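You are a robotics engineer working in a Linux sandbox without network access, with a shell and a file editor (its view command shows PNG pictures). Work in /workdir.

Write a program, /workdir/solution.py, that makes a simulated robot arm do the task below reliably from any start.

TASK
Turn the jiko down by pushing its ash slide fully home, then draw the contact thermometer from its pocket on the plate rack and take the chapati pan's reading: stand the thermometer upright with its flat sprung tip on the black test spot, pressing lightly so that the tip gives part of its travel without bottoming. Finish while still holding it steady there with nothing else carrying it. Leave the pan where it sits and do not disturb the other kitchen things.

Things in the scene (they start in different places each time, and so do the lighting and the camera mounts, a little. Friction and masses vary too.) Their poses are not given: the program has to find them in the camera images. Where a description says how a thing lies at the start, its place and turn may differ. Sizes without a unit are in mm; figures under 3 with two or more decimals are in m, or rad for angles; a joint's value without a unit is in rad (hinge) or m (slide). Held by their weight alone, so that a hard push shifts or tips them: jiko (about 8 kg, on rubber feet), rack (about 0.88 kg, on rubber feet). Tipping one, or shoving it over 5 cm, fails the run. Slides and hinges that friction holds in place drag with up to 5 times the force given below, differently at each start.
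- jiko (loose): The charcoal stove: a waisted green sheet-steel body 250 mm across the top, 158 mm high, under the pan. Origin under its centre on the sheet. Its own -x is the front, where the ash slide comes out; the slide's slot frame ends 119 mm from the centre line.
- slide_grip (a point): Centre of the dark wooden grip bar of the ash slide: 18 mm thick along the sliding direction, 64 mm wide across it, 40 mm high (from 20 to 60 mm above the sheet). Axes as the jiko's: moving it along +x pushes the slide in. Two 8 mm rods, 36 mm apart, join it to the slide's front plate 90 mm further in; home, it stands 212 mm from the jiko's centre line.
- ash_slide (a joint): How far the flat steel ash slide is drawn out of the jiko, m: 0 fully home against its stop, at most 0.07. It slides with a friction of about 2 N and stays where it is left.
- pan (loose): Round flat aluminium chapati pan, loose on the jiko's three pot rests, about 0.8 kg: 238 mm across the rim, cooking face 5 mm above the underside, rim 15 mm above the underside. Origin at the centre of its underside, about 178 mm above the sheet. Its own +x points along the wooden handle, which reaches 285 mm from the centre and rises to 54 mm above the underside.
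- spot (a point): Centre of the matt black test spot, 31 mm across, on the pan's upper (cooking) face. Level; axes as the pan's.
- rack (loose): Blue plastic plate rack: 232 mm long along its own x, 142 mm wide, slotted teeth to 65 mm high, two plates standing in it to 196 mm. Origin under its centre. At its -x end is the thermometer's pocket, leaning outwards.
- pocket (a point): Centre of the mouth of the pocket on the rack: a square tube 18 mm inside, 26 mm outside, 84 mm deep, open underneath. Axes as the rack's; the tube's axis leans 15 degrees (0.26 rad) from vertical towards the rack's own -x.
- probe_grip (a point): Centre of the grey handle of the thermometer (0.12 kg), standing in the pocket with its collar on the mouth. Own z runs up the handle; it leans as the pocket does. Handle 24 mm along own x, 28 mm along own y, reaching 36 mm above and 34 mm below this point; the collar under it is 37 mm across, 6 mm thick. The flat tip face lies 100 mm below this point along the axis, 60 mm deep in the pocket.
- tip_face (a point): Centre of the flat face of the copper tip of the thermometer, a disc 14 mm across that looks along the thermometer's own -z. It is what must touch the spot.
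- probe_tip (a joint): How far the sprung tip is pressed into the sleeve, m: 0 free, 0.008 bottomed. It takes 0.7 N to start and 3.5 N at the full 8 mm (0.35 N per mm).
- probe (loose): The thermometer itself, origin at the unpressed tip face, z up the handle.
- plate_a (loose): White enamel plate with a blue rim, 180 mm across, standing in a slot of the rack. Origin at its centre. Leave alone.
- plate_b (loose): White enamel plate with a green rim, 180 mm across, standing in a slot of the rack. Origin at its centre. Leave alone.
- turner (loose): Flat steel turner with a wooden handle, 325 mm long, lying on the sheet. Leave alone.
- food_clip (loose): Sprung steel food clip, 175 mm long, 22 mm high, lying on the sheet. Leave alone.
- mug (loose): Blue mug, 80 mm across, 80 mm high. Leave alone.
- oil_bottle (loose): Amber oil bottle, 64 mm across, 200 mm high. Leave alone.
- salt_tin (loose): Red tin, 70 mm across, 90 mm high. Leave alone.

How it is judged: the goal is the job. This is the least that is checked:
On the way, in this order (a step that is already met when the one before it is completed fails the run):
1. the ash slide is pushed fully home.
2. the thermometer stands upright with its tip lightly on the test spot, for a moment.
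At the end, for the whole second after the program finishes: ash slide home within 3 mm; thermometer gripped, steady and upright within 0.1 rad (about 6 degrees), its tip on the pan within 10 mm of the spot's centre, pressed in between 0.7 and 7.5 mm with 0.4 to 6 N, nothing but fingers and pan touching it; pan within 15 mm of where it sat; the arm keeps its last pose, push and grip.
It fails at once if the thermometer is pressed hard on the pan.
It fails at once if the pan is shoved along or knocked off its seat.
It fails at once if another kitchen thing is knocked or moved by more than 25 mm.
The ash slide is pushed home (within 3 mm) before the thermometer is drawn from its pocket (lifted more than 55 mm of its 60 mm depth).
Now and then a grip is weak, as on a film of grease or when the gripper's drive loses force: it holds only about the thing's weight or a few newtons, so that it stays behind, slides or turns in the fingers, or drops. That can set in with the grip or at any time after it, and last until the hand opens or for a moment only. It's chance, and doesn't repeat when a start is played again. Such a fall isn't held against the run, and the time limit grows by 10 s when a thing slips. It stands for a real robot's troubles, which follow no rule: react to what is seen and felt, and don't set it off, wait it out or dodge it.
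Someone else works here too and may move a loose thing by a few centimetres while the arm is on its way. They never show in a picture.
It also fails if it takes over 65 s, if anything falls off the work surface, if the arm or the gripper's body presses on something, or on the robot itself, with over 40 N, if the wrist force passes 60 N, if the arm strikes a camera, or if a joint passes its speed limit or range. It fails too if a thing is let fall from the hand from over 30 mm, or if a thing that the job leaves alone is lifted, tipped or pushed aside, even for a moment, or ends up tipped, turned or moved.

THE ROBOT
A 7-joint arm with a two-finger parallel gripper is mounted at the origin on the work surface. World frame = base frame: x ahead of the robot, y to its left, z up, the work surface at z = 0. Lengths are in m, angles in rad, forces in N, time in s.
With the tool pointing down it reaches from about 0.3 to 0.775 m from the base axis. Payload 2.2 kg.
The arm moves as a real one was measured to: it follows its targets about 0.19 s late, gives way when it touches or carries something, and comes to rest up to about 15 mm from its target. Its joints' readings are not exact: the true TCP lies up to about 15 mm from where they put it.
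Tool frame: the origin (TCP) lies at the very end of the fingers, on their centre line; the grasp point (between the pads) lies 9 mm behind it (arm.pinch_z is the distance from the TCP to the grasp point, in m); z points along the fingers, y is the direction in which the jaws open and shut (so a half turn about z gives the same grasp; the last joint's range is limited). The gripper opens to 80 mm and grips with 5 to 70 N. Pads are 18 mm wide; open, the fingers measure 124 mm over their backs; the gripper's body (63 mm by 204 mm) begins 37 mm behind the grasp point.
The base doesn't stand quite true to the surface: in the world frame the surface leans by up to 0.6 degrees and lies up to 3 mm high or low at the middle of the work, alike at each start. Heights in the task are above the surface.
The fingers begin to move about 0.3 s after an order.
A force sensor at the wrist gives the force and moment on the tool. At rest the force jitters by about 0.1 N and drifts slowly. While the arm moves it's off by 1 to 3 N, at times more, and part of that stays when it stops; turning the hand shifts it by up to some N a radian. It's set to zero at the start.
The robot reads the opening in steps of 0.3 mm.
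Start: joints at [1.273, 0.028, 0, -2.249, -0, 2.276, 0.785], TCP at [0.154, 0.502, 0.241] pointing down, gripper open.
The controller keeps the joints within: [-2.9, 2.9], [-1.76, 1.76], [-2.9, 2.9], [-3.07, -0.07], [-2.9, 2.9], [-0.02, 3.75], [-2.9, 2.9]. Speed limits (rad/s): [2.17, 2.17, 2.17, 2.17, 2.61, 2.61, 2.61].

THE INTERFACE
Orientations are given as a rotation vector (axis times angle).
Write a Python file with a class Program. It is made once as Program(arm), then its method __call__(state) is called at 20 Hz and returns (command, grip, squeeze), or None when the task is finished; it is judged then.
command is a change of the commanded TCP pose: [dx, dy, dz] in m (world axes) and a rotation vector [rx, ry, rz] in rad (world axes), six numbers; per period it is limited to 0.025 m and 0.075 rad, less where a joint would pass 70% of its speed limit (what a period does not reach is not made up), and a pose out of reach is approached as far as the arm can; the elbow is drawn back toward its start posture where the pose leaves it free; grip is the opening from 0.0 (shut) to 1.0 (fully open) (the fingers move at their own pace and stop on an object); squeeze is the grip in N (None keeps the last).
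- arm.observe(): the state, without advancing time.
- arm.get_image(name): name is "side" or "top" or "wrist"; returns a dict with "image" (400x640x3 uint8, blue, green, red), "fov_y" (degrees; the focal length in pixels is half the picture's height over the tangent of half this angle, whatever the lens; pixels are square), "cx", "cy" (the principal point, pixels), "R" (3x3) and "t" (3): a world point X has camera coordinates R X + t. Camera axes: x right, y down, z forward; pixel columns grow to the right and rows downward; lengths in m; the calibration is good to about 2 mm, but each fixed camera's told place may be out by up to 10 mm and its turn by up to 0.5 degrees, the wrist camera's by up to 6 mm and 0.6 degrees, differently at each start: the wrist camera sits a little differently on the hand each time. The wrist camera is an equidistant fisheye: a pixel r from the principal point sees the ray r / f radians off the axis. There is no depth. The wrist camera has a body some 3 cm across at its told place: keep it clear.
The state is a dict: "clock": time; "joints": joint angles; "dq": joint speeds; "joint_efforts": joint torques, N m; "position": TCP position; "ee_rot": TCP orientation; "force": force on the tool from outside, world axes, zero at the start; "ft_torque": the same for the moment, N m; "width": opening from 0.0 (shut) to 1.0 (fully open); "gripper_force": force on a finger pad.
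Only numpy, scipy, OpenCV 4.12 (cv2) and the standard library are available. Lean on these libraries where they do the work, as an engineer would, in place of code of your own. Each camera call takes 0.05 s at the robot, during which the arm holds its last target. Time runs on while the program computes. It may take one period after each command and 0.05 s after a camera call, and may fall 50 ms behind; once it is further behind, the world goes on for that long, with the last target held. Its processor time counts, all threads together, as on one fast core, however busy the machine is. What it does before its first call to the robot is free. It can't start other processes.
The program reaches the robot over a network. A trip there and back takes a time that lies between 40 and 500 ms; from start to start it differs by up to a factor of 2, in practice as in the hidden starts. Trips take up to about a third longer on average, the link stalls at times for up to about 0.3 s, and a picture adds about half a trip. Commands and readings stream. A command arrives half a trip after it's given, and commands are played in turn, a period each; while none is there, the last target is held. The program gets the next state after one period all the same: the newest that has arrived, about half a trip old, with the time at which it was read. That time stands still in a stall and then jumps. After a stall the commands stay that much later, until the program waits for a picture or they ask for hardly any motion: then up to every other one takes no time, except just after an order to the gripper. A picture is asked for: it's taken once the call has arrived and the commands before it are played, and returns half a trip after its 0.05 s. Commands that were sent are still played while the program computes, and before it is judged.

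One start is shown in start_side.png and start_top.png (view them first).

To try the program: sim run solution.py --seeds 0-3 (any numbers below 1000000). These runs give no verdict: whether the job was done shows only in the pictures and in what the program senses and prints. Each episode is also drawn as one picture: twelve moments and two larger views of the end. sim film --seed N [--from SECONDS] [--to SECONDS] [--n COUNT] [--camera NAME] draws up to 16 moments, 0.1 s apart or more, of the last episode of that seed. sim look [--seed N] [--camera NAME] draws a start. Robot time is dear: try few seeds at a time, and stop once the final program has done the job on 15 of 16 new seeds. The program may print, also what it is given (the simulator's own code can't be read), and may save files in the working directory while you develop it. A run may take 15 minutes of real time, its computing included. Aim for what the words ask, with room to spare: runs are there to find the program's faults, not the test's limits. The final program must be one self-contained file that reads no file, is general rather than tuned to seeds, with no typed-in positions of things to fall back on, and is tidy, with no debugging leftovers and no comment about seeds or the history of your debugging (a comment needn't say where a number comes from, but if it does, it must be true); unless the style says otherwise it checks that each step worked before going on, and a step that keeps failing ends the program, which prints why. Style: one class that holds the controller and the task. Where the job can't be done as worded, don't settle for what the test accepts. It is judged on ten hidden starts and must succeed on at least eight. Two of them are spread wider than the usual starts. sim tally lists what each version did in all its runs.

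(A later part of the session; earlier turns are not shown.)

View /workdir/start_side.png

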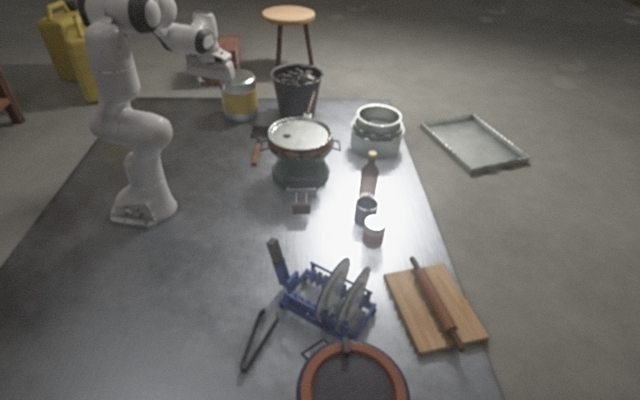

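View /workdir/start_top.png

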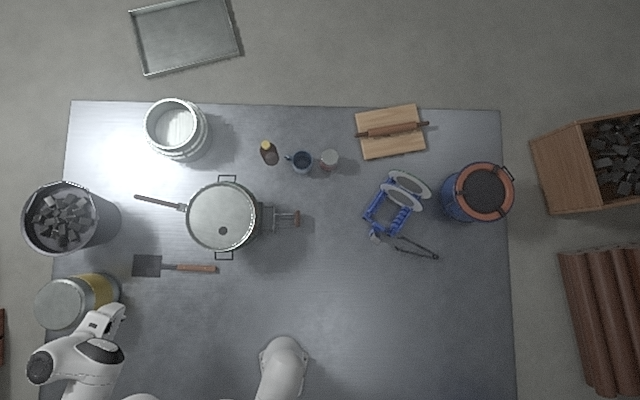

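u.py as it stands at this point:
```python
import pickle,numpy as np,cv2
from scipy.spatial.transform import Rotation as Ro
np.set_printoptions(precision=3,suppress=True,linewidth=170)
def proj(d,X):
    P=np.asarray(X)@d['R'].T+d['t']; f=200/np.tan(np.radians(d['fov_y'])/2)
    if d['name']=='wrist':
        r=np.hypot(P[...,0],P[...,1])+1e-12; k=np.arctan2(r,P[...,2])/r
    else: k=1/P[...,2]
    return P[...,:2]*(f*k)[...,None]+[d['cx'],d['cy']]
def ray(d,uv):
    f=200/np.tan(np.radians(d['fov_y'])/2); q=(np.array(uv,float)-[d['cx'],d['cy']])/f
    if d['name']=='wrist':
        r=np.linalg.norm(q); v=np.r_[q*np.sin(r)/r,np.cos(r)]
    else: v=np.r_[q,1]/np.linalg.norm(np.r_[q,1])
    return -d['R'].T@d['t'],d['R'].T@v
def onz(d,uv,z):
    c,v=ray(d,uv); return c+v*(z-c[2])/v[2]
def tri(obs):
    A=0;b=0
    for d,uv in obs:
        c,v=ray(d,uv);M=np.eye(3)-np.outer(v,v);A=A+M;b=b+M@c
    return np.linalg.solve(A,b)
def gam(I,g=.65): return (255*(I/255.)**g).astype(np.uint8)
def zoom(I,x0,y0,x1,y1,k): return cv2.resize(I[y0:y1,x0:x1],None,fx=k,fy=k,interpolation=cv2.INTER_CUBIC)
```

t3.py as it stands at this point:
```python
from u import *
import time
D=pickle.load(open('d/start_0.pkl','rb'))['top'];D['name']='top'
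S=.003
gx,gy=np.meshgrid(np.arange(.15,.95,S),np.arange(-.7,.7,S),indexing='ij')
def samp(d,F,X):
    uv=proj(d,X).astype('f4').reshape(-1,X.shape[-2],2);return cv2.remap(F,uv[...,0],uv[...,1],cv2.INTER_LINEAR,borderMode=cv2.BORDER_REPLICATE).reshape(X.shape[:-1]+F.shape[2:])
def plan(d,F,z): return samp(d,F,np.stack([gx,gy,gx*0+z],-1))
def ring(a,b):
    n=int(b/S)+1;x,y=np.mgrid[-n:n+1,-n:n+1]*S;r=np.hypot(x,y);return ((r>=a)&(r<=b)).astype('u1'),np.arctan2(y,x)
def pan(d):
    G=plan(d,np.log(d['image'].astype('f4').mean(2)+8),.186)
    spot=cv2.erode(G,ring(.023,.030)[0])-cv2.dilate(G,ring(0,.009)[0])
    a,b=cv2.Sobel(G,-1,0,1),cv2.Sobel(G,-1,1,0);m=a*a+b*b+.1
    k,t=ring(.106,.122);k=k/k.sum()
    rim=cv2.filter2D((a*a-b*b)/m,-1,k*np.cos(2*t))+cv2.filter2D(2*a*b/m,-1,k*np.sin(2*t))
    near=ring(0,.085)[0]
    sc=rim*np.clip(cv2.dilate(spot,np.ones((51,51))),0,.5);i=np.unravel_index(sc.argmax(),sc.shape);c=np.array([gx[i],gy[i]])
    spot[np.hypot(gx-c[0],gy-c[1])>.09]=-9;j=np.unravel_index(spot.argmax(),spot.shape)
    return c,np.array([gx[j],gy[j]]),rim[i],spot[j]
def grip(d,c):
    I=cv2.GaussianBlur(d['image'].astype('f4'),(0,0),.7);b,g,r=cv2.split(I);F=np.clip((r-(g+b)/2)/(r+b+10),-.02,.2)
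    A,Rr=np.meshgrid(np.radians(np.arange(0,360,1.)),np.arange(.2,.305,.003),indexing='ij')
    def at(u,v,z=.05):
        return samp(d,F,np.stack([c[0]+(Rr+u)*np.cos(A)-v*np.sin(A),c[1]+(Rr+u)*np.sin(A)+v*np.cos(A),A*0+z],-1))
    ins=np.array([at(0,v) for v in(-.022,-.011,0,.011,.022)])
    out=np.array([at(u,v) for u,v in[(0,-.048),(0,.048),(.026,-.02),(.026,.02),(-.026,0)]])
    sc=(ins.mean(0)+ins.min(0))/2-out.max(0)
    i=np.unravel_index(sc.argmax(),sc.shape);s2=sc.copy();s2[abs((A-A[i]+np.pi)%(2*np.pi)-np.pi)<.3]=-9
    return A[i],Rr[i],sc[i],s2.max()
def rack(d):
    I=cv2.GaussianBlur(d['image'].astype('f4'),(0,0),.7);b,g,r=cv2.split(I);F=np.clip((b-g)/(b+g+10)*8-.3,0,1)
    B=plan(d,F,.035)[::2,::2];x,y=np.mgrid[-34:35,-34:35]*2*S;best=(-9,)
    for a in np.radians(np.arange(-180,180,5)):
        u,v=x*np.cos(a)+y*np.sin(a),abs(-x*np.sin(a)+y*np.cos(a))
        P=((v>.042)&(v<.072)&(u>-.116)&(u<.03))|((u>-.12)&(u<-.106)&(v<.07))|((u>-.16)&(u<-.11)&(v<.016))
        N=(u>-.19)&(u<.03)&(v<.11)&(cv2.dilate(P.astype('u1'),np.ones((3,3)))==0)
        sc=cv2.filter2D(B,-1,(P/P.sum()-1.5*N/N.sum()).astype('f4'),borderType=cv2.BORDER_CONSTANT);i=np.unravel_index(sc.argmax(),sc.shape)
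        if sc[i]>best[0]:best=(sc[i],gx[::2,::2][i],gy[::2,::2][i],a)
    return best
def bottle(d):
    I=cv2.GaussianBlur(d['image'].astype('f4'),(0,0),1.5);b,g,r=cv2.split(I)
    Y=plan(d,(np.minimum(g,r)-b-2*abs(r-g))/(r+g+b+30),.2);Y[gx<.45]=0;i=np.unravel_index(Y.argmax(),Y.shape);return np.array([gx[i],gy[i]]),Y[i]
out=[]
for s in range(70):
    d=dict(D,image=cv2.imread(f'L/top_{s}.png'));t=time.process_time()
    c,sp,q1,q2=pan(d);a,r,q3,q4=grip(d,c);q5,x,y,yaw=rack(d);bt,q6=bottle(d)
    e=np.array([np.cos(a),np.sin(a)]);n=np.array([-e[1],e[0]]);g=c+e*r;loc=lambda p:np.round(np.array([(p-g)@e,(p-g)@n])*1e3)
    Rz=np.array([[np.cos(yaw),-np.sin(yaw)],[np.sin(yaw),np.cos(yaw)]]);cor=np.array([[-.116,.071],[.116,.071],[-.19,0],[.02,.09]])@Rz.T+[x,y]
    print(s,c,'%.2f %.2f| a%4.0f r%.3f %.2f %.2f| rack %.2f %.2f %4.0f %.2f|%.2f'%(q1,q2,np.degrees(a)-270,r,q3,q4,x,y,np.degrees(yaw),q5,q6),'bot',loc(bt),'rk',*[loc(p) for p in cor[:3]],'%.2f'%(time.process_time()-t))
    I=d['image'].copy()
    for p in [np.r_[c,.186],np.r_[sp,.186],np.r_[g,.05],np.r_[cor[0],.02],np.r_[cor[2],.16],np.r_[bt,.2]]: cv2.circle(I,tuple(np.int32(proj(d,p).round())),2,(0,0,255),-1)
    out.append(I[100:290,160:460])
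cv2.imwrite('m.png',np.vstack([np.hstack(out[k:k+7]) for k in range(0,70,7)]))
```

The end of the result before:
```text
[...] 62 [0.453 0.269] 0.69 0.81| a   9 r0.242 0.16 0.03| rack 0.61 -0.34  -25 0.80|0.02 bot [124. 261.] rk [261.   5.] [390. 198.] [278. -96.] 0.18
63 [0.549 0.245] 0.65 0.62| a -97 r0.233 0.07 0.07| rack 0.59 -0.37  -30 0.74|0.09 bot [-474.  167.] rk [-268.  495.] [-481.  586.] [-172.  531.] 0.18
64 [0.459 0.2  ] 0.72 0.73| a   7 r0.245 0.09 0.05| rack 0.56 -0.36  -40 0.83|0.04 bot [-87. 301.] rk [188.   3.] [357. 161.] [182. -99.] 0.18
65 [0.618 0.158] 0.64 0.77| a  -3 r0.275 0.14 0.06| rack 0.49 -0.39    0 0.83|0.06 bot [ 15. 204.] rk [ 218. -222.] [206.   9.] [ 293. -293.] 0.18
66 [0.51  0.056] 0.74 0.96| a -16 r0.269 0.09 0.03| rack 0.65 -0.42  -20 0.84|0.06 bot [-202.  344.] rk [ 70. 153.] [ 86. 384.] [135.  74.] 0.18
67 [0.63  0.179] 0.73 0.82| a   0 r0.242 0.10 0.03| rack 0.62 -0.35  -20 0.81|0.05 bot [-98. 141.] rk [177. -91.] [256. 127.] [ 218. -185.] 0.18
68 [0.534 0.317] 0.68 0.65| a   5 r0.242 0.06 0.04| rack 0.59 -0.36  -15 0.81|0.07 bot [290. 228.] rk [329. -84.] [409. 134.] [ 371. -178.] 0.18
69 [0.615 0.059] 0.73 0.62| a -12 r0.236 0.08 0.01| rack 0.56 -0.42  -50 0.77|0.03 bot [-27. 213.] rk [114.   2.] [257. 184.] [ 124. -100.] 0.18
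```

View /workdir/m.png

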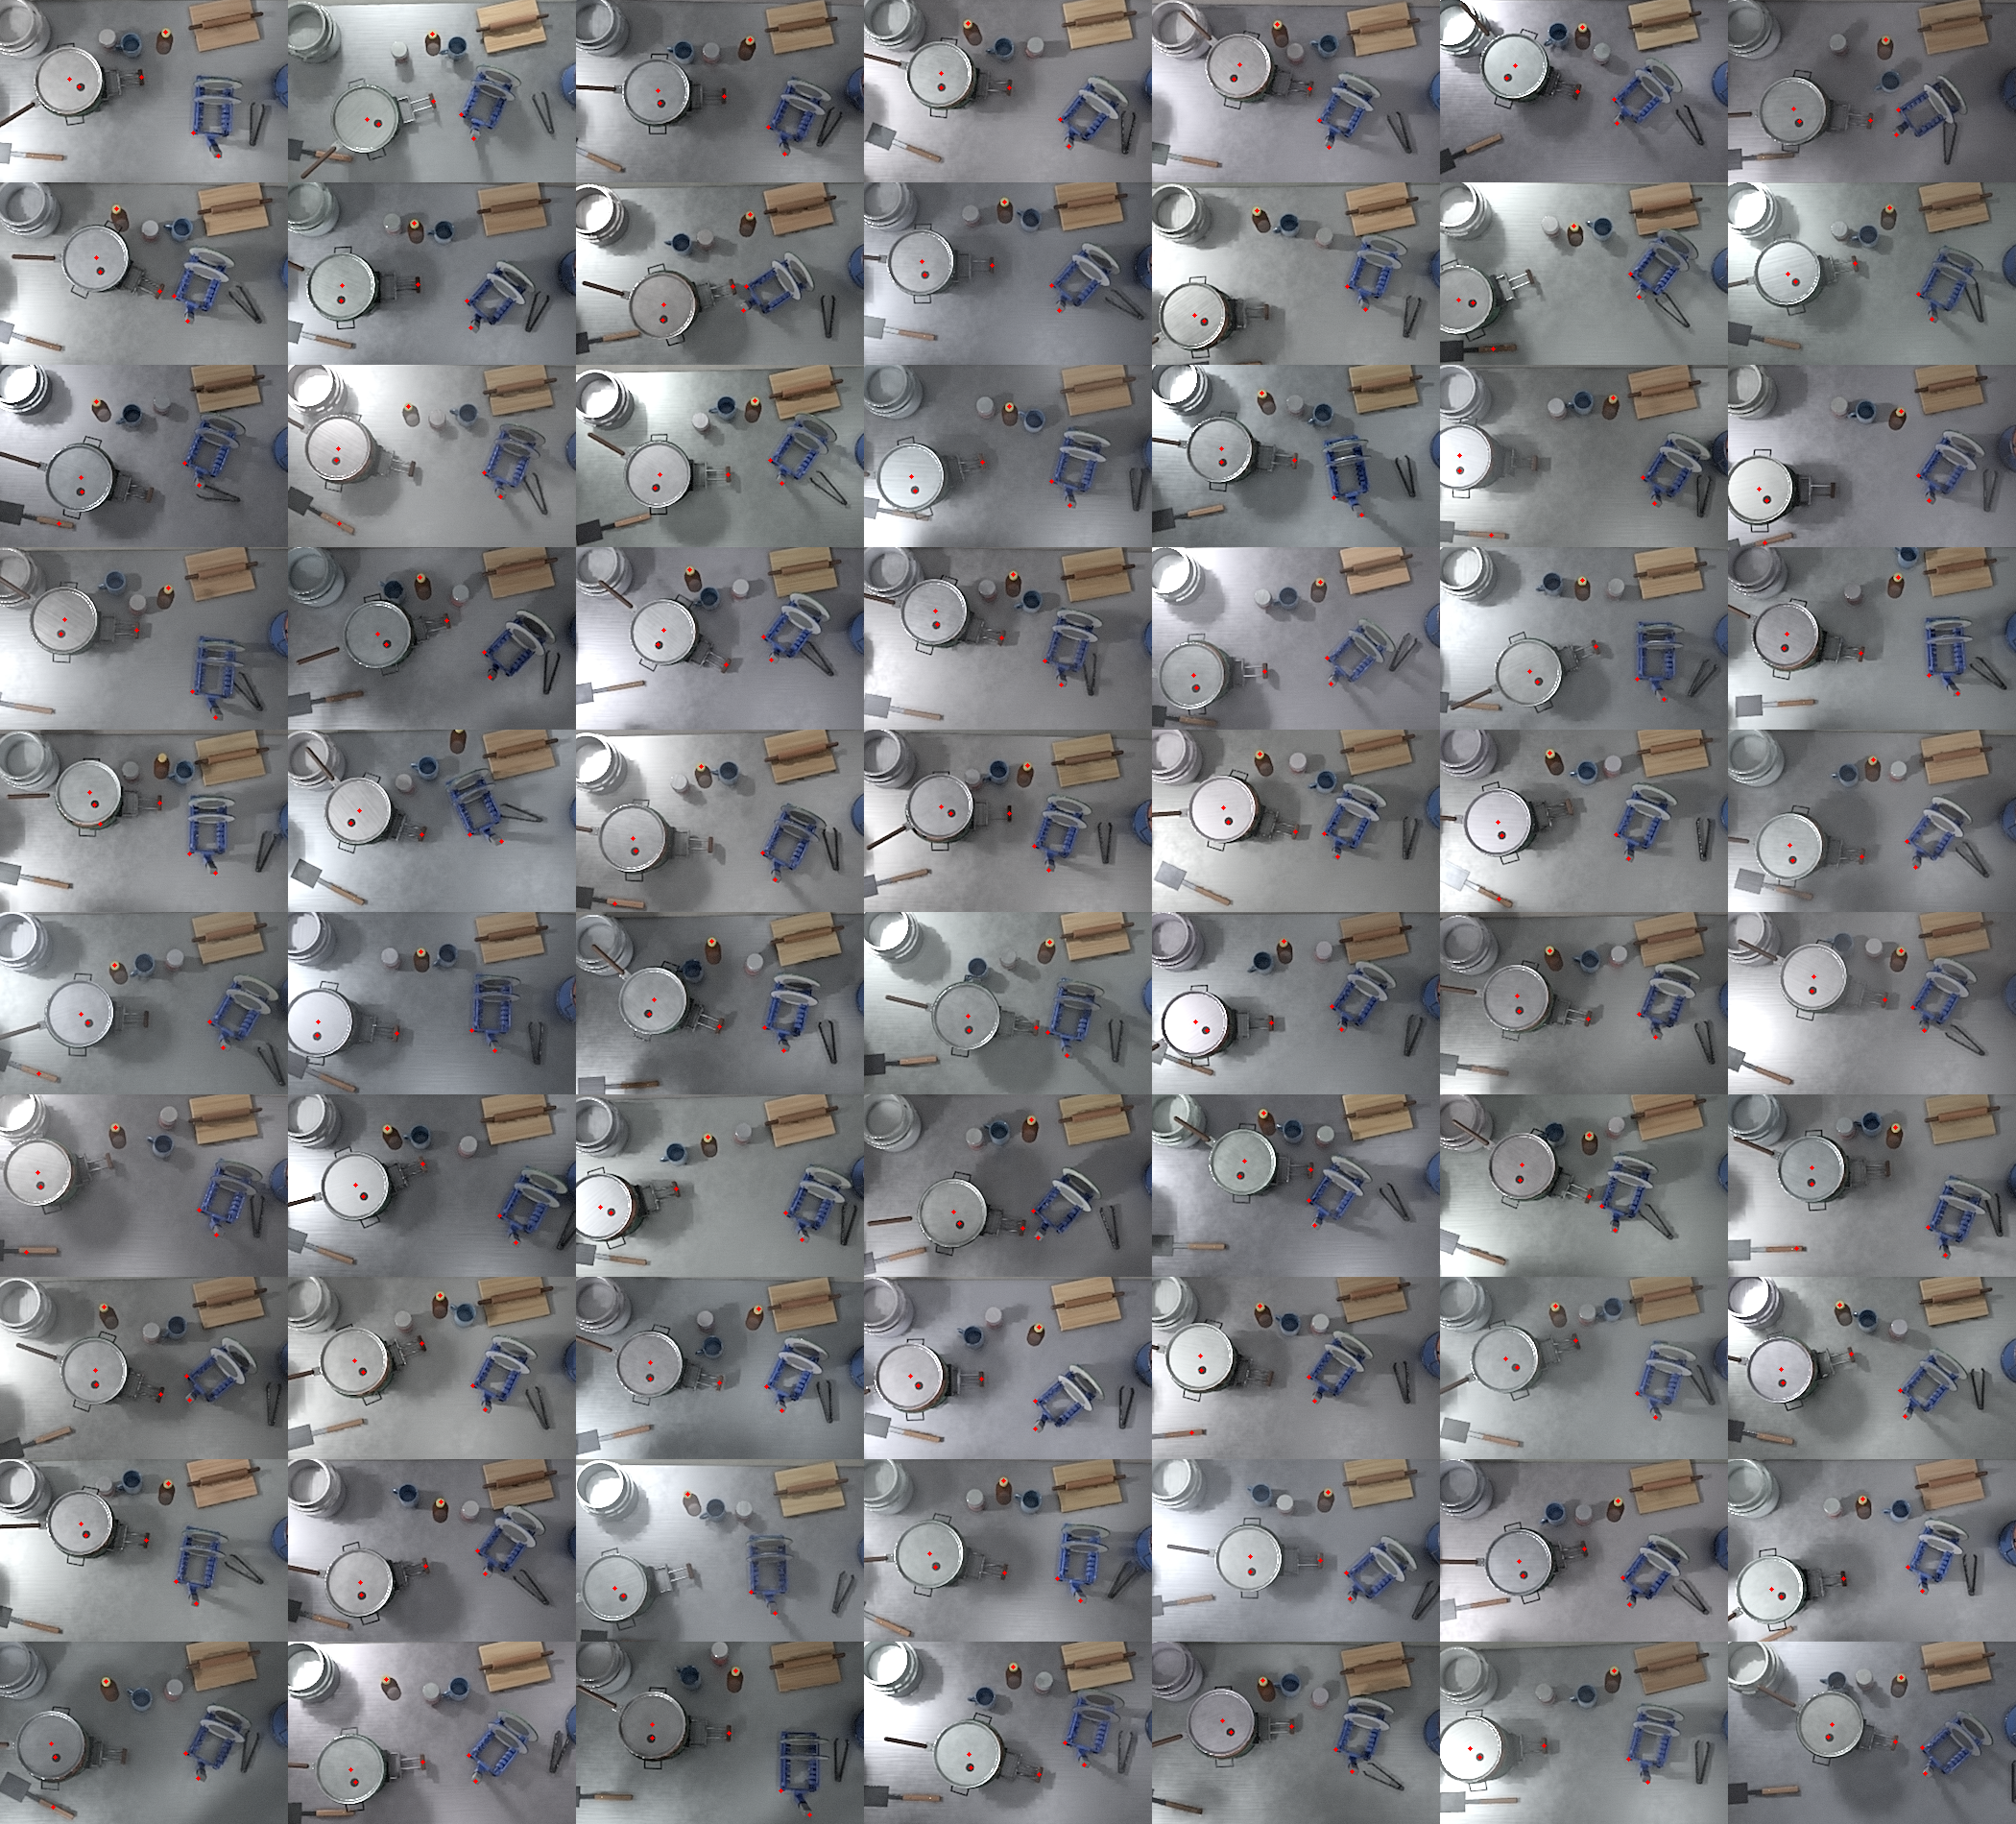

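```bash
cd /workdir; cat > solution.py <<'E'
"""Push a jiko's ash slide home, then hold a contact thermometer on the pan's test spot.

The top camera gives the layout. Every contact is prepared from close by with the wrist camera, by
fitting the outline of a model to the picture, so that the errors of the arm's readings drop out.
Poses are 4x4 matrices; lengths are in m. The task's steps are generators that yield one command
a period.
"""
import itertools

import cv2
import numpy as np
from scipy import ndimage, optimize
from scipy.spatial.transform import Rotation

PERIOD = 0.05
UP = np.array([0.0, 0.0, 1.0])
SAFE_HEIGHT = 0.26          # of the hand's lowest point in transit: clears pan, plates and bottle
CELL = 0.003                # of the plan views
OPENING = 0.08
SQUEEZE = 40.0

SPOT_HEIGHT = 0.183
BAR_HEIGHT = 0.04
BAR_HOME = 0.212            # from the jiko's centre line
PUSH_FORCE = 17.0           # well above the slide's friction, well below the jiko's
LEAN = 0.26
MOUTH = (-0.168, 0.0, 0.089)    # of the pocket in the rack's frame, measured in wrist pictures
POCKET_HOLD = 0.06          # depth of the tip in the pocket
GRASP_HEIGHT = 0.11         # of the grasp point above the tip face


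class Program:
    def __init__(self, arm):
        cv2.setNumThreads(1)
        self.arm = arm
        self.state = None
        self.target = None              # commanded TCP pose
        self.aim = None                 # pose that the command is meant to bring the TCP to
        self.grip = 1.0
        self.trip = 0.3                 # network round trip, s
        self.mount = None               # wrist camera in the tool frame, as told
        self.mount_error = np.zeros(3)  # its true place less the told one
        self.build_models()
        self.steps = self.task()

    def __call__(self, state):
        self.state = state
        try:
            return next(self.steps), self.grip, SQUEEZE
        except StopIteration:
            return None
        except RuntimeError as reason:
            print(f"Stopped at {state['clock']:.1f} s: {reason}")
            return None

    def note(self, text):
        print(f"{self.state['clock']:5.1f} s  {text}")

    # ------------------------------------------------------------------ geometry

    @staticmethod
    def pose(place=(0, 0, 0), turn=(0, 0, 0)):
        T = np.eye(4)
        T[:3, :3] = Rotation.from_rotvec(turn).as_matrix()
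        T[:3, 3] = place
        return T

    @staticmethod
    def apply(T, points):
        return np.asarray(points) @ T[:3, :3].T + T[:3, 3]

    @staticmethod
    def shifted(T, by):
        T = T.copy()
        T[:3, 3] += by
        return T

    @staticmethod
    def change(a, b):
        """Shift and rotation vector, in world axes, that take pose a to pose b."""
        return np.r_[b[:3, 3] - a[:3, 3], Rotation.from_matrix(b[:3, :3] @ a[:3, :3].T).as_rotvec()]

    @staticmethod
    def changed(T, change):
        T = T.copy()
        T[:3, :3] = Rotation.from_rotvec(change[3:]).as_matrix() @ T[:3, :3]
        T[:3, 3] += change[:3]
        return T

    @staticmethod
    def heading(T):
        return np.arctan2(T[1, 0], T[0, 0])

    def level(self, T):
        return self.pose(T[:3, 3], self.heading(T) * UP)

    def build_models(self):
        """Each model is a list of (corners of a convex part, the cue that sets it off)."""
        def box(x, y, z):
            return np.array(list(itertools.product(x, y, z))) / 1000

        def drum(radius, heights, sides=16):
            angles = np.arange(sides) * 2 * np.pi / sides
            return np.array([(radius * np.cos(a), radius * np.sin(a), z)
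                             for z in heights for a in angles]) / 1000

        pocket = self.pose(MOUTH, (0, -LEAN, 0))
        self.seat = pocket @ self.pose((0, 0, -POCKET_HOLD))    # thermometer in the rack's frame
        self.grasp = self.pose((0, 0, GRASP_HEIGHT - self.arm.pinch_z), (np.pi, 0, 0))

        rack = [box((-116, -109), (-71, 71), (5, 20)), box((-124, -114), (-25, 25), (18, 52)),
                box((-142, -116), (-14, 14), (8, 22)),
                self.apply(pocket, box((-13, 13), (-13, 13), (-84, 0)))]
        for s in (-1, 1):
            rack.append(box((-116, 5), (62 * s, 71 * s), (5, 20)))
            rack.append(drum(4, (-99, 5), 8)[:, [2, 0, 1]] + (0, 0.066 * s, 0.065))
            rack.append(drum(4, (-110, 5), 8)[:, [2, 0, 1]] + (0, 0.051 * s, 0.0155))
            rack += [box((x - 6, x + 6), (43.5 * s, 60 * s), (7, 55)) for x in -79.3 + 20.5 * np.arange(5)]
        self.head = [(drum(18.5, (60, 66)), "dark"), (box((-12, 12), (-14, 14), (66, 136)), "edge")]
        self.rack_model = ([(part, "blue") for part in rack]
                           + [(self.apply(self.seat, part), None) for part, _ in self.head])
        self.bar_model = [(box((-9, 9), (-32, 32), (-20, 20)), "brown")]
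        self.spot_model = [(drum(15.55, (0,), 32), "dark")]
        self.pad_model = [(box((-9, 9), (40.5 * s, 49.5 * s), (-17.6, 0)), "dark") for s in (-1, 1)]

        # Balls (x, y, z, radius) in the tool frame that fill the shut hand, its camera and the wrist.
        balls = [(0, y, z, 13) for y in (-15, 15) for z in (-35,)]
        balls += [(x, y, z, 12) for x in (-21, 0, 21) for y in np.linspace(-92, 92, 11)
                  for z in (-57, -80, -102) if x or z == -57]
        balls += [(0, 0, z, 48) for z in (-125, -160, -195)] + [(0, 0, -225, 60), (0, 70, -140, 32)]
        balls += [(82, 0, -92, 23), (55, 0, -100, 20)]
        self.hand_balls = np.array(balls) / 1000

    # ------------------------------------------------------------------ pictures

    def picture(self, name):
        """A picture with its camera's pose; a wrist picture also holds the TCP pose of its moment."""
        shot = self.arm.get_image(name)
        self.state = self.arm.observe()
        camera = np.eye(4)
        camera[:3, :3], camera[:3, 3] = shot["R"], shot["t"]
        view = dict(image=shot["image"], camera=np.linalg.inv(camera), fisheye=name == "wrist", cues={},
                    focal=shot["image"].shape[0] / 2 / np.tan(np.radians(shot["fov_y"]) / 2),
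                    centre=np.array([shot["cx"], shot["cy"]]))
        if view["fisheye"]:
            if self.mount is None:
                self.mount = np.linalg.inv(self.tcp()) @ view["camera"]
            view["tcp"] = view["camera"] @ np.linalg.inv(self.mount)
            view["camera"] = view["tcp"] @ self.shifted(self.mount, self.mount_error)
        return view

    @staticmethod
    def project(view, points):
        local = (points - view["camera"][:3, 3]) @ view["camera"][:3, :3]
        if view["fisheye"]:
            off_axis = np.hypot(local[..., 0], local[..., 1]) + 1e-9
            scale = np.arctan2(off_axis, local[..., 2]) / off_axis
        else:
            scale = 1 / local[..., 2]
        return local[..., :2] * (view["focal"] * scale)[..., None] + view["centre"]

    @staticmethod
    def cue(view, name):
        """A map that is about 1 higher on things of the named look than beside them."""
        if name not in view["cues"]:
            image = cv2.GaussianBlur(view["image"].astype(np.float32), (0, 0), 0.9 if view["fisheye"] else 0.6)
            sparse = image[::8, ::8].reshape(-1, 3) + 1
            tint = np.median(sparse / sparse.mean(1, keepdims=True), axis=0)
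            b, g, r = cv2.split(image / tint)
            if name == "blue":
                cue = np.clip(5 * (b - (g + r) / 2) / (b + r + 10), 0, 1)
            elif name == "brown":
                cue = np.clip(6 * (r - (g + b) / 2) / (r + b + 10), 0, 1)
            elif name == "yellow":
                cue = 5 * (g - b - 2 * np.maximum(r - g, 0) - 2 * np.maximum(g - r, 0)) / (g + b + 30)
            else:
                cue = -1.5 * np.log((b + g + r) / 3 + 8)
            view["cues"][name] = cue.astype(np.float32)
        return view["cues"][name]

    @staticmethod
    def sample(image, pixels):
        pixels = pixels.astype(np.float32)
        return cv2.remap(image, pixels[..., 0], pixels[..., 1], cv2.INTER_LINEAR,
                         borderMode=cv2.BORDER_REPLICATE)

    def outline(self, view, model, pose, spacing=4):
        """Points on the model's outline (in its frame), their outward normals in the picture, their cues.

        A part is hidden by the parts after it and merges with parts of its own cue; a part without
        a cue only hides.
        """
        to_camera = np.linalg.inv(view["camera"]) @ pose

        def flat(points):
            local = self.apply(to_camera, points)
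            return local[:, :2] / local[:, 2:]

        hulls, points, along, owner = [], [], [], []
        for k, (corners, cue) in enumerate(model):
            ring = corners[cv2.convexHull(flat(corners).astype(np.float32), returnPoints=False)[:, 0]]
            hulls.append(flat(ring))
            if cue:
                closed = np.vstack([ring, ring[:1]])
                pixels = self.project(view, self.apply(pose, closed))
                run = np.r_[0, np.cumsum(np.linalg.norm(np.diff(pixels, axis=0), axis=1))]
                stations = np.arange(spacing / 2, run[-1], spacing)
                side = np.searchsorted(run, stations) - 1
                edges = np.diff(closed, axis=0)[side]
                points.append(closed[side] + edges * ((stations - run[side]) / np.diff(run)[side])[:, None])
                along.append(edges)
                owner.append(np.full(len(side), k))
        points, along, owner = map(np.concatenate, (points, along, owner))
        cues = np.array([str(cue) for _, cue in model])[owner]
        pixels = self.project(view, self.apply(pose, points))
        tangent = self.project(view, self.apply(pose, points + 1e-3 * along)) - pixels
        normals = tangent[:, ::-1] * (1, -1) / np.linalg.norm(tangent, axis=1, keepdims=True)
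        beside = flat(points) + normals * 2 / view["focal"]
        seen = ((pixels > 3) & (pixels < np.array(view["image"].shape[1::-1]) - 4)).all(1)
        for k, hull in enumerate(hulls):
            edges, offsets = np.roll(hull, -1, 0) - hull, beside[:, None] - hull
            inside = (edges[:, 0] * offsets[..., 1] - edges[:, 1] * offsets[..., 0] > 0).all(1)
            seen &= ~(inside & (owner != k) & ((owner < k) | (cues == model[k][1])))
        return points[seen], normals[seen], cues[seen]

    def search(self, view, model, pose, changes, margin):
        """Of the given changes of the pose, the one whose outline has the best contrast across it."""
        points, normals, cues = self.outline(view, model, pose, spacing=9)
        if len(points) < 4:
            return pose
        arms = points @ pose[:3, :3].T
        outward = margin * np.c_[normals, np.zeros(len(normals))] @ view["camera"][:3, :3].T
        turns = Rotation.from_rotvec(changes[:, 3:]).as_matrix().transpose(0, 2, 1)
        places = (pose[:3, 3] + changes[:, :3])[:, None]
        score = np.zeros(len(changes))
        for name in set(cues):
            cue, mine = cv2.GaussianBlur(self.cue(view, name), (0, 0), 1.5), cues == name
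            inner, outer = (self.sample(cue, self.project(view, (arms + s * outward)[mine] @ turns + places))
                            for s in (-1, 1))
            score += np.minimum(abs(inner - outer) / 2 if name == "edge" else inner - outer, 0.7).sum(1)
        return self.changed(pose, changes[score.argmax()])

    @staticmethod
    def slides(reach, step, turns=(0,)):
        """Changes of pose over the work surface."""
        steps = np.arange(-reach, reach + step / 2, step)
        return np.array([(x, y, 0, 0, 0, turn) for x in steps for y in steps for turn in turns])

    def fit(self, view, model, pose, spread, reaches=(8, 5, 3, 2)):
        """Draw the model's outline onto the picture's edges.

        spread is how far the pose may be out, as shifts and turns in its own axes. Returns the pose
        and the share of the outline that lies on an edge.
        """
        spread, start, x = np.array(spread), pose, np.zeros(6)

        def placed(x):
            return start @ self.pose(x[:3] * spread[:3], x[3:] * spread[3:])

        for reach in reaches:
            points, normals, cues = self.outline(view, model, placed(x))
            if len(points) < 8:
                return pose, 0.0
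            pixels = self.project(view, self.apply(placed(x), points))
            offsets = np.arange(-reach - 1, reach + 1.01, 0.25)
            lines = pixels[:, None] + normals[:, None] * offsets[:, None]
            offsets = offsets[4:-4]
            drop = np.zeros((len(points), len(offsets)))
            for name in set(cues):
                profile = self.sample(self.cue(view, name), lines[cues == name])
                step = profile[:, :-8] - profile[:, 8:]
                drop[cues == name] = abs(step) if name == "edge" else step
            best = (drop * np.exp(-0.5 * (offsets / reach) ** 2)).argmax(1)
            found = drop[np.arange(len(best)), best] > 0.12
            edges = pixels + normals * offsets[best, None]

            def misses(x):
                return ((self.project(view, self.apply(placed(x), points)) - edges) * normals).sum(1)

            softness = max(1.0, reach / 3)
            x = optimize.least_squares(
                lambda x: np.r_[np.arcsinh(misses(x)[found] / softness) / 1.5, x], x, max_nfev=8).x
        return placed(x), float(np.mean(found & (abs(misses(x)) < 1.5)))

    # ------------------------------------------------------------------ the layout, from the top camera

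    def plan_view(self, view, name, height, middle, reach, cell=CELL):
        """A cue laid out on a level plane, and the (x, y) of its cells."""
        steps = np.arange(-reach, reach, cell)
        places = np.stack(np.meshgrid(middle[0] + steps, middle[1] + steps, indexing="ij"), -1)
        points = np.dstack([places, np.full(places.shape[:2], height)])
        return self.sample(self.cue(view, name), self.project(view, points)), places

    @staticmethod
    def ring(inner, outer):
        n = int(outer / CELL) + 1
        x, y = np.mgrid[-n:n + 1, -n:n + 1] * CELL
        return ((np.hypot(x, y) >= inner) & (np.hypot(x, y) <= outer)).astype(np.uint8), np.arctan2(y, x)

    @staticmethod
    def peak(score):
        return np.unravel_index(score.argmax(), score.shape)

    def find_pan(self, view):
        """The centres of the pan and of its spot: a round rim with a dark disc inside."""
        dark, places = self.plan_view(view, "dark", SPOT_HEIGHT + 0.003, view["camera"][:2, 3], 0.7)
        spot = cv2.erode(dark, self.ring(0, 0.009)[0]) - cv2.dilate(dark, self.ring(0.023, 0.03)[0])
        gx, gy = cv2.Sobel(dark, -1, 0, 1), cv2.Sobel(dark, -1, 1, 0)
        power = gx * gx + gy * gy + 0.2
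        band, angle = self.ring(0.106, 0.122)
        rim = (cv2.filter2D((gx * gx - gy * gy) / power, -1, band * np.cos(2 * angle))
               + cv2.filter2D(2 * gx * gy / power, -1, band * np.sin(2 * angle))) / band.sum()
        score = rim * np.clip(cv2.dilate(spot, np.ones((51, 51))), 0, 0.5)
        if score.max() < 0.12:
            return None
        centre = places[self.peak(score)]
        spot[np.linalg.norm(places - centre, axis=-1) > 0.09] = 0
        return centre, places[self.peak(spot)]

    def find_bar(self, view, centre):
        """The slide's grip: a short brown bar that lies across a radius of the jiko."""
        angle, radius = np.meshgrid(np.radians(np.arange(360)), np.arange(0.2, 0.3, CELL), indexing="ij")

        def cue_at(name, out, across):
            x = centre[0] + (radius + out) * np.cos(angle) - across * np.sin(angle)
            y = centre[1] + (radius + out) * np.sin(angle) + across * np.cos(angle)
            return self.sample(self.cue(view, name), self.project(view, np.dstack([x, y, 0 * x + 0.05])))

        on = np.array([cue_at("brown", 0, across) for across in np.linspace(-0.022, 0.022, 5)])
        ends = [(out, across) for out in np.linspace(-0.03, 0.03, 5) for across in (-0.05, 0.05)]
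        off = np.array([cue_at("brown", *place) for place in ends + [(0.028, 0), (-0.028, 0)]])
        score = (on.mean(0) + on.min(0)) / 2 - 1.5 * off.max(0)
        best = self.peak(score)
        self.q = (score[best], np.where(abs((angle-angle[best]+np.pi)%(2*np.pi)-np.pi)>.3, score, -9).max())
        if score[best] < 0.05:
            return None
        outward = np.array([np.cos(angle[best]), np.sin(angle[best])])
        return self.pose((*(centre + radius[best] * outward), BAR_HEIGHT), (angle[best] + np.pi) * UP)

    def find_rack(self, view):
        """The rack's pose, from the blue U of its free end and the pocket."""
        cell = 2 * CELL
        blue, places = self.plan_view(view, "blue", 0.035, view["camera"][:2, 3], 0.7, cell)
        x, y = np.mgrid[-36:37, -36:37] * cell
        best, rack = 0.4, None
        for angle in np.radians(np.arange(0, 360, 5)):
            u, v = x * np.cos(angle) + y * np.sin(angle), abs(y * np.cos(angle) - x * np.sin(angle))
            on = (((v > 0.042) & (v < 0.072) & (u > -0.116) & (u < 0.03))
                  | ((v < 0.07) & (u > -0.12) & (u < -0.106)) | ((v < 0.016) & (u > -0.16) & (u < -0.11)))
            off = (v < 0.11) & (u > -0.19) & (u < 0.03) & ~ndimage.binary_dilation(on, np.ones((3, 3)))
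            score = cv2.filter2D(blue, -1, on / on.sum() - 1.5 * off / off.sum())
            if score.max() > best:
                best, rack = score.max(), self.pose((*places[self.peak(score)], 0), angle * UP)
        if rack is None:
            return None
        return self.fit(view, self.rack_model, rack, (0.01, 0.01, 1e-4, 1e-4, 1e-4, 0.1), (3, 2))[0]

    def find_bottle(self, view, near):
        """The oil bottle, by its yellow cap, if it stands near the given place."""
        yellow, places = self.plan_view(view, "yellow", 0.2, near, 0.3)
        cap = cv2.blur(yellow, (5, 5)) - np.maximum(cv2.dilate(yellow, self.ring(0.03, 0.036)[0]), 0)
        self.qb = cap.max()
        return places[self.peak(cap)] if cap.max() > 0.15 else None

    # ------------------------------------------------------------------ room for the hand

    def clearance_field(self, bar, rack, bottle):
        """A function giving the distance from points in the bar's frame to whatever stands around."""
        cell, corner = 0.005, np.array([-0.25, -0.3, 0.0])
        x, y = np.meshgrid(corner[0] + cell * np.arange(110), corner[1] + cell * np.arange(120), indexing="ij")
        world = self.apply(bar, np.dstack([x, y, 0 * x]))
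        u, v, _ = np.moveaxis(self.apply(np.linalg.inv(rack), world), -1, 0)
        to_centre = np.linalg.norm(self.pan_centre - bar[:2, 3])
        beyond = np.sign(bar[:2, 1] @ bar[:2, 3]) * y
        things = [(np.hypot(x - to_centre, y) < 0.125, 0.195),                  # jiko and pan
                  ((abs(x - to_centre) < 0.035) & (abs(y) < 0.17), 0.16),       # its handles
                  ((x > -0.009) & (x < to_centre) & (abs(y) < 0.033), 0.05),    # the slide
                  ((abs(u) < 0.124) & (abs(v) < 0.071), 0.068),
                  ((u > 0.005) & (u < 0.1) & (abs(v) < 0.09), 0.196),           # plates
                  ((u > -0.2) & (u < -0.15) & (abs(v) < 0.017), 0.166),         # thermometer
                  ((u > -0.15) & (u < -0.11) & (abs(v) < 0.02), 0.08),
                  ((beyond > 0.055) & (np.hypot(x - to_centre, y) > 0.125), 0.09)]   # mug and tin, unseen
        if bottle is not None:
            things.append((np.linalg.norm(world[..., :2] - bottle, axis=-1) < 0.036, 0.2))
        height = np.max([np.full(x.shape, 0.02)] + [area * top for area, top in things], axis=0)
        field = ndimage.distance_transform_edt(cell * np.arange(64) > height[..., None], sampling=cell)

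        def clearance(points):
            index = (points + (0, 0, BAR_HEIGHT) - corner) / cell
            return ndimage.map_coordinates(field, np.moveaxis(index, -1, 0), order=1, mode="nearest") - cell / 2
        return clearance

    def plan_push(self, bar, rack, bottle):
        """The TCP pose, in the bar's frame, at which the shut fingers touch it with most room around."""
        clearance = self.clearance_field(bar, rack, bottle)
        travel = max(np.linalg.norm(self.pan_centre - bar[:2, 3]) - BAR_HOME, 0) + 0.004
        azimuth = np.arctan2(bar[1, 3], bar[0, 3])
        spin, lean, sway, side = np.array(list(itertools.product(
            np.radians(np.arange(-90, 181, 15)), np.radians(np.arange(-10, 41, 10)),
            np.radians(np.arange(-20, 21, 10)), (-0.015, 0, 0.015)))).T
        turns = (Rotation.from_rotvec((azimuth - self.heading(bar)) * UP)
                 * Rotation.from_euler("YXZX", np.c_[-lean, sway, spin, 0 * spin + np.pi])).as_matrix()

        fingertips = np.array([(x, y, z) for x in (-0.009, 0.009) for y in (-0.014, 0.014) for z in (0, -0.018)])
        corners = fingertips @ turns.transpose(0, 2, 1)
        places = np.c_[-corners[..., 0].max(1) - 0.009, side, 0 * side]
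        balls = self.hand_balls[:, :3] @ turns.transpose(0, 2, 1) + places[:, None]
        room = np.min([(clearance(balls + (x, 0, 0)) - self.hand_balls[:, 3]).min(1)
                       for x in (-0.008, travel / 2, travel)], axis=0)

        # The wrist camera must see the bar, clear of the fingers, on the way down.
        in_view = np.ones(len(room), bool)
        for rise in (0.09, 0.24):
            sight = np.einsum("nji,nj->ni", turns, -places - rise * UP) - self.mount[:3, 3]
            pitch = np.arctan2(sight[:, 0], sight[:, 2])
            in_view &= (pitch > -0.58) & (pitch < 0) & (abs(sight[:, 1]) < 0.7 * sight[:, 2])
        askew = abs(np.sin(2 * np.arctan2(turns[:, 1, 0], turns[:, 0, 0])))
        awkward = abs(lean - 0.2) + abs(sway) + 0.2 * abs(spin - 0.7) + 20 * abs(side) + 0.3 * askew
        best = np.argmax(np.where(in_view, np.minimum(room, 0.03) - 0.006 * awkward, -1))
        self.qp = np.degrees([spin[best], lean[best], sway[best]]), side[best]
        touch = np.eye(4)
        touch[:3, :3], touch[:3, 3] = turns[best], places[best]
        return touch, room[best]

    def tcp(self):
        return self.pose(self.state["position"], self.state["ee_rot"])

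    def task(self):
        yield
E
cat > t4.py <<'E'
from u import *
import time,solution
D=pickle.load(open('d/start_0.pkl','rb'))
class A:
    pinch_z=.0088
    def get_image(s,n): return s.d[n]
    def observe(s): return D['st']
a=A();a.d=D;P=solution.Program(a);P.picture('wrist');out=[]
for s in range(70):
    a.d={'top':dict(D['top'],image=cv2.imread(f'L/top_{s}.png'))};t=time.process_time()
    v=P.picture('top');c,sp=P.find_pan(v);P.pan_centre=c;bar=P.find_bar(v,c);rk=P.find_rack(v)
    if bar is None: print(s,'nobar',P.q);continue
    bt=P.find_bottle(v,bar[:2,3]);t1=time.process_time();T,room=P.plan_push(bar,rk,bt)
    print(s,'a%4.0f'%(np.degrees(P.heading(bar))-90),np.array(P.q),'bot %.2f'%P.qb,bt,'room %.0f'%(room*1e3),P.qp,'%.2f %.2f'%(t1-t,time.process_time()-t1))
E
python3 t4.py
```

```text
Traceback (most recent call last):
  File "/workdir/t4.py", line 13, in <module>
    bt=P.find_bottle(v,bar[:2,3]);t1=time.process_time();T,room=P.plan_push(bar,rk,bt)
                                                                ~~~~~~~~~~~^^^^^^^^^^^
  File "/workdir/solution.py", line 402, in plan_push
    * Rotation.from_euler("YXZX", np.c_[-lean, sway, spin, 0 * spin + np.pi])).as_matrix()
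      ~~~~~~~~~~~~~~~~~~~^^^^^^^^^^^^^^^^^^^^^^^^^^^^^^^^^^^^^^^^^^^^^^^^^^^^
  File "scipy/spatial/transform/_rotation.pyx", line 1413, in scipy.spatial.transform._rotation.Rotation.from_euler
ValueError: Expected axis specification to be a non-empty string of upto 3 characters, got YXZX
```

```bash
cd /workdir; python3 - <<'E'
s=open('solution.py').read()
s=s.replace('''* Rotation.from_euler("YXZX", np.c_[-lean, sway, spin, 0 * spin + np.pi])).as_matrix()''','''* Rotation.from_euler("YXZ", np.c_[-lean, sway, spin])
                 * Rotation.from_rotvec((np.pi, 0, 0))).as_matrix()''')
open('solution.py','w').write(s)
E
python3 t4.py
```

```text
0 a   7 [0.677 0.104] bot 0.60 [ 0.794 -0.162] room 8 (array([30., 10., 10.]), np.float64(0.0)) 0.25 0.10
1 a  19 [0.338 0.137] bot 0.53 [ 0.788 -0.085] room 7 (array([30., 10., 10.]), np.float64(0.0)) 0.25 0.12
2 a  -0 [0.513 0.318] bot 0.38 [ 0.767 -0.191] room 11 (array([15.,  0., 10.]), np.float64(0.0)) 0.24 0.10
3 a  -8 [0.537 0.107] bot 0.22 [0.829 0.06 ] room 8 (array([15., 10., 10.]), np.float64(0.0)) 0.25 0.09
4 a -15 [0.431 0.088] bot 0.45 [ 0.825 -0.017] room 3 (array([75., 10.,  0.]), np.float64(0.0)) 0.24 0.09
5 a -18 [0.585 0.1  ] bot 0.33 [ 0.815 -0.081] room 10 (array([-30.,  10.,  10.]), np.float64(0.0)) 0.24 0.09
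6 a  -8 [0.323 0.116] bot 0.50 [ 0.769 -0.135] room 4 (array([75., 10.,  0.]), np.float64(0.0)) 0.24 0.09
7 a -26 [0.693 0.239] bot 0.43 [0.819 0.014] room 7 (array([90., 10.,  0.]), np.float64(0.015)) 0.24 0.09
8 a   3 [0.895 0.133] bot 0.60 [ 0.762 -0.023] room 7 (array([15., 10., 10.]), np.float64(0.0)) 0.24 0.09
9 a  17 [0.599 0.172] bot 0.15 [ 0.794 -0.192] room 3 (array([ 30., -10.,   0.]), np.float64(0.0)) 0.24 0.08
10 a   2 [0.266 0.087] bot 0.74 [ 0.844 -0.071] room 8 (array([15., 10., 10.]), np.float64(0.0)) 0.24 0.09
11 a   3 [0.472 0.072] bot -0.02 None room 9 (array([ 0., 10., 10.]), np.float64(0.0)) 0.25 0.09
12 a  24 [0.393 0.064] bot 0.51 [ 0.752 -0.05 ] room 7 (array([15., 10., 10.]), np.float64(0.0)) 0.24 0.08
13 a  14 [0.359 0.023] bot 0.30 [ 0.821 -0.148] room 9 (array([30., 10., 10.]), np.float64(0.0)) 0.24 0.09
14 a -14 [0.436 0.268] bot -0.00 None room 7 (array([15., 10., 10.]), np.float64(0.0)) 0.25 0.09
15 a -14 [0.28  0.118] bot 0.42 [ 0.761 -0.   ] room 8 (array([15., 10.,  0.]), np.float64(0.015)) 0.24 0.09
16 a   2 [0.552 0.176] bot 0.53 [ 0.781 -0.209] room 8 (array([30., 10., 10.]), np.float64(0.0)) 0.24 0.09
17 a  15 [0.388 0.052] bot 0.40 [ 0.76 -0.09] room 8 (array([30., 10., 10.]), np.float64(0.0)) 0.24 0.09
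18 a  -6 [0.459 0.082] bot 0.47 [0.811 0.038] room 6 (array([105.,  10.,   0.]), np.float64(0.015)) 0.25 0.09
19 a  -2 [0.314 0.024] bot 0.07 None room 8 (array([15., 10.,  0.]), np.float64(0.015)) 0.25 0.09
20 a  -0 [0.467 0.112] bot 0.38 [ 0.743 -0.185] room 9 (array([ 0., 10., 10.]), np.float64(0.0)) 0.24 0.09
21 a  -4 [0.407 0.095] bot 0.20 [ 0.761 -0.172] room 7 (array([15., 10., 10.]), np.float64(0.0)) 0.24 0.09
22 a  15 [0.544 0.19 ] bot 0.35 [ 0.804 -0.044] room 8 (array([45., 10., 10.]), np.float64(0.0)) 0.24 0.09
23 a -28 [0.456 0.188] bot -0.01 None room 7 (array([ 0., 20.,  0.]), np.float64(0.0)) 0.24 0.09
24 a -19 [0.41  0.135] bot 0.50 [ 0.813 -0.103] room 7 (array([-15.,  10.,   0.]), np.float64(0.0)) 0.24 0.09
25 a   4 [0.355 0.062] bot 0.01 None room 10 (array([ 0., 10., 10.]), np.float64(0.0)) 0.24 0.09
26 a  23 [0.363 0.097] bot 0.71 [ 0.793 -0.078] room 7 (array([60., 10., 10.]), np.float64(0.0)) 0.24 0.09
27 a -13 [0.539 0.13 ] bot 0.54 [ 0.806 -0.175] room 8 (array([15., 10.,  0.]), np.float64(0.015)) 0.23 0.09
28 a  -4 [0.486 0.107] bot 0.14 None room 4 (array([75., 10.,  0.]), np.float64(0.0)) 0.24 0.08
29 a -19 [0.431 0.088] bot -0.02 None room 12 (array([-15.,  10.,  10.]), np.float64(0.0)) 0.23 0.09
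30 a  -3 [0.503 0.066] bot 0.52 [ 0.78  -0.017] room 7 (array([15., 10., 10.]), np.float64(0.0)) 0.23 0.09
31 a  -0 [0.927 0.123] bot 0.29 [ 0.782 -0.152] room 7 (array([60., 10.,  0.]), np.float64(0.015)) 0.23 0.09
32 a -16 [0.465 0.117] bot 0.49 [0.825 0.044] room 8 (array([15., 10.,  0.]), np.float64(0.015)) 0.23 0.09
33 a  17 [0.505 0.09 ] bot 0.58 [0.828 0.036] room 8 (array([30., 10., 10.]), np.float64(0.0)) 0.24 0.09
34 a  -9 [0.307 0.048] bot -0.02 None room 7 (array([15., 10.,  0.]), np.float64(0.015)) 0.24 0.09
35 a  -3 [0.271 0.011] bot 0.37 [0.719 0.019] room 11 (array([ 0., 10., 10.]), np.float64(0.0)) 0.24 0.08
36 a  -9 [0.494 0.   ] bot 0.49 [ 0.769 -0.047] room 7 (array([ 0., 20.,  0.]), np.float64(0.0)) 0.24 0.08
37 a -21 [0.68  0.119] bot 0.75 [ 0.809 -0.054] room 7 (array([ 0., 20.,  0.]), np.float64(0.0)) 0.25 0.09
38 a  -8 [0.409 0.106] bot 0.43 [ 0.801 -0.234] room 7 (array([75., 10.,  0.]), np.float64(0.015)) 0.24 0.12
39 a   1 [0.573 0.121] bot 0.17 [ 0.804 -0.041] room 7 (array([15., 10., 10.]), np.float64(0.0)) 0.24 0.09
40 a -16 [0.481 0.092] bot 0.70 [0.776 0.038] room 7 (array([-30.,  10.,   0.]), np.float64(0.0)) 0.25 0.09
41 a -15 [0.267 0.074] bot 0.40 [ 0.771 -0.188] room 8 (array([30., 10.,  0.]), np.float64(0.015)) 0.24 0.09
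42 a  16 [0.308 0.022] bot 0.21 [0.795 0.019] room 7 (array([30., 20., 10.]), np.float64(0.015)) 0.25 0.09
43 a  25 [0.531 0.075] bot 0.51 [0.79  0.076] room 8 (array([45., 10., 10.]), np.float64(0.015)) 0.24 0.09
44 a  18 [0.588 0.14 ] bot 0.46 [ 0.756 -0.041] room 7 (array([15., 10., 10.]), np.float64(0.0)) 0.24 0.09
45 a -14 [0.556 0.297] bot -0.02 None room -5 (array([ 60.,  10., -20.]), np.float64(-0.015)) 0.24 0.09
46 a  -2 [0.47  0.262] bot 0.53 [0.845 0.034] room -8 (array([120.,  10., -10.]), np.float64(0.015)) 0.24 0.09
47 a -23 [0.491 0.082] bot 0.17 [ 0.765 -0.102] room 7 (array([90., 10.,  0.]), np.float64(0.015)) 0.23 0.09
48 a   4 [0.491 0.105] bot 0.49 [ 0.792 -0.169] room 7 (array([45., 10.,  0.]), np.float64(0.0)) 0.24 0.09
49 a -19 [0.48  0.119] bot 0.14 None room 7 (array([105.,  10.,   0.]), np.float64(0.015)) 0.24 0.09
50 a  20 [0.656 0.136] bot 0.70 [ 0.845 -0.113] room 7 (array([45., 10., 10.]), np.float64(0.0)) 0.25 0.09
51 a -15 [0.49  0.097] bot 0.14 None room 8 (array([15., 10.,  0.]), np.float64(0.015)) 0.24 0.09
52 a  -0 [0.44  0.097] bot 0.57 [ 0.728 -0.194] room 9 (array([ 0., 10., 10.]), np.float64(0.0)) 0.25 0.09
53 a -17 [0.478 0.096] bot 0.29 [0.806 0.045] room 7 (array([-15.,  10.,   0.]), np.float64(0.0)) 0.25 0.09
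54 a  21 [0.235 0.044] bot 0.30 [0.807 0.018] room 8 (array([45., 10., 10.]), np.float64(0.015)) 0.25 0.09
55 a  18 [0.392 0.072] bot 0.58 [0.813 0.031] room 8 (array([30., 10., 10.]), np.float64(0.0)) 0.24 0.09
56 a -10 [0.466 0.106] bot 0.24 [ 0.825 -0.17 ] room 7 (array([-30.,  10.,   0.]), np.float64(0.015)) 0.25 0.09
57 a  17 [0.51  0.138] bot 0.66 [ 0.756 -0.115] room 11 (array([30.,  0., 10.]), np.float64(0.0)) 0.24 0.09
58 a  16 [0.217 0.061] bot 0.21 [0.786 0.032] room 8 (array([30., 10., 10.]), np.float64(0.0)) 0.24 0.09
59 a -12 [0.353 0.138] bot -0.00 None room 8 (array([15., 10.,  0.]), np.float64(0.015)) 0.24 0.09
60 a  -0 [0.349 0.084] bot 0.17 [ 0.794 -0.2  ] room 8 (array([30., 10., 10.]), np.float64(0.0)) 0.24 0.09
61 a  15 [0.514 0.218] bot 0.71 [ 0.759 -0.207] room 9 (array([30.,  0., 10.]), np.float64(0.0)) 0.23 0.08
62 a  10 [0.905 0.096] bot 0.15 [ 0.767 -0.052] room 7 (array([15., 10., 10.]), np.float64(0.0)) 0.23 0.08
63 a  -9 [0.364 0.085] bot 0.62 [0.77  0.052] room 7 (array([ 0., 20.,  0.]), np.float64(0.0)) 0.23 0.08
64 a   7 [0.551 0.105] bot 0.34 [0.784 0.081] room 8 (array([30., 10., 10.]), np.float64(0.0)) 0.23 0.09
65 a  -3 [0.774 0.103] bot 0.41 [ 0.806 -0.14 ] room 7 (array([15., 10., 10.]), np.float64(0.0)) 0.23 0.08
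66 a -16 [0.492 0.155] bot 0.04 None room 7 (array([15., 10., 10.]), np.float64(0.0)) 0.24 0.09
67 a  -1 [0.59  0.128] bot 0.38 [0.771 0.034] room 7 (array([15., 10., 10.]), np.float64(0.0)) 0.23 0.09
68 a   5 [0.326 0.022] bot 0.43 [ 0.808 -0.193] room 8 (array([ 0., 10., 10.]), np.float64(0.0)) 0.23 0.08
69 a -12 [0.404 0.061] bot 0.24 [ 0.781 -0.189] room 8 (array([30., 10.,  0.]), np.float64(0.015)) 0.24 0.08
```

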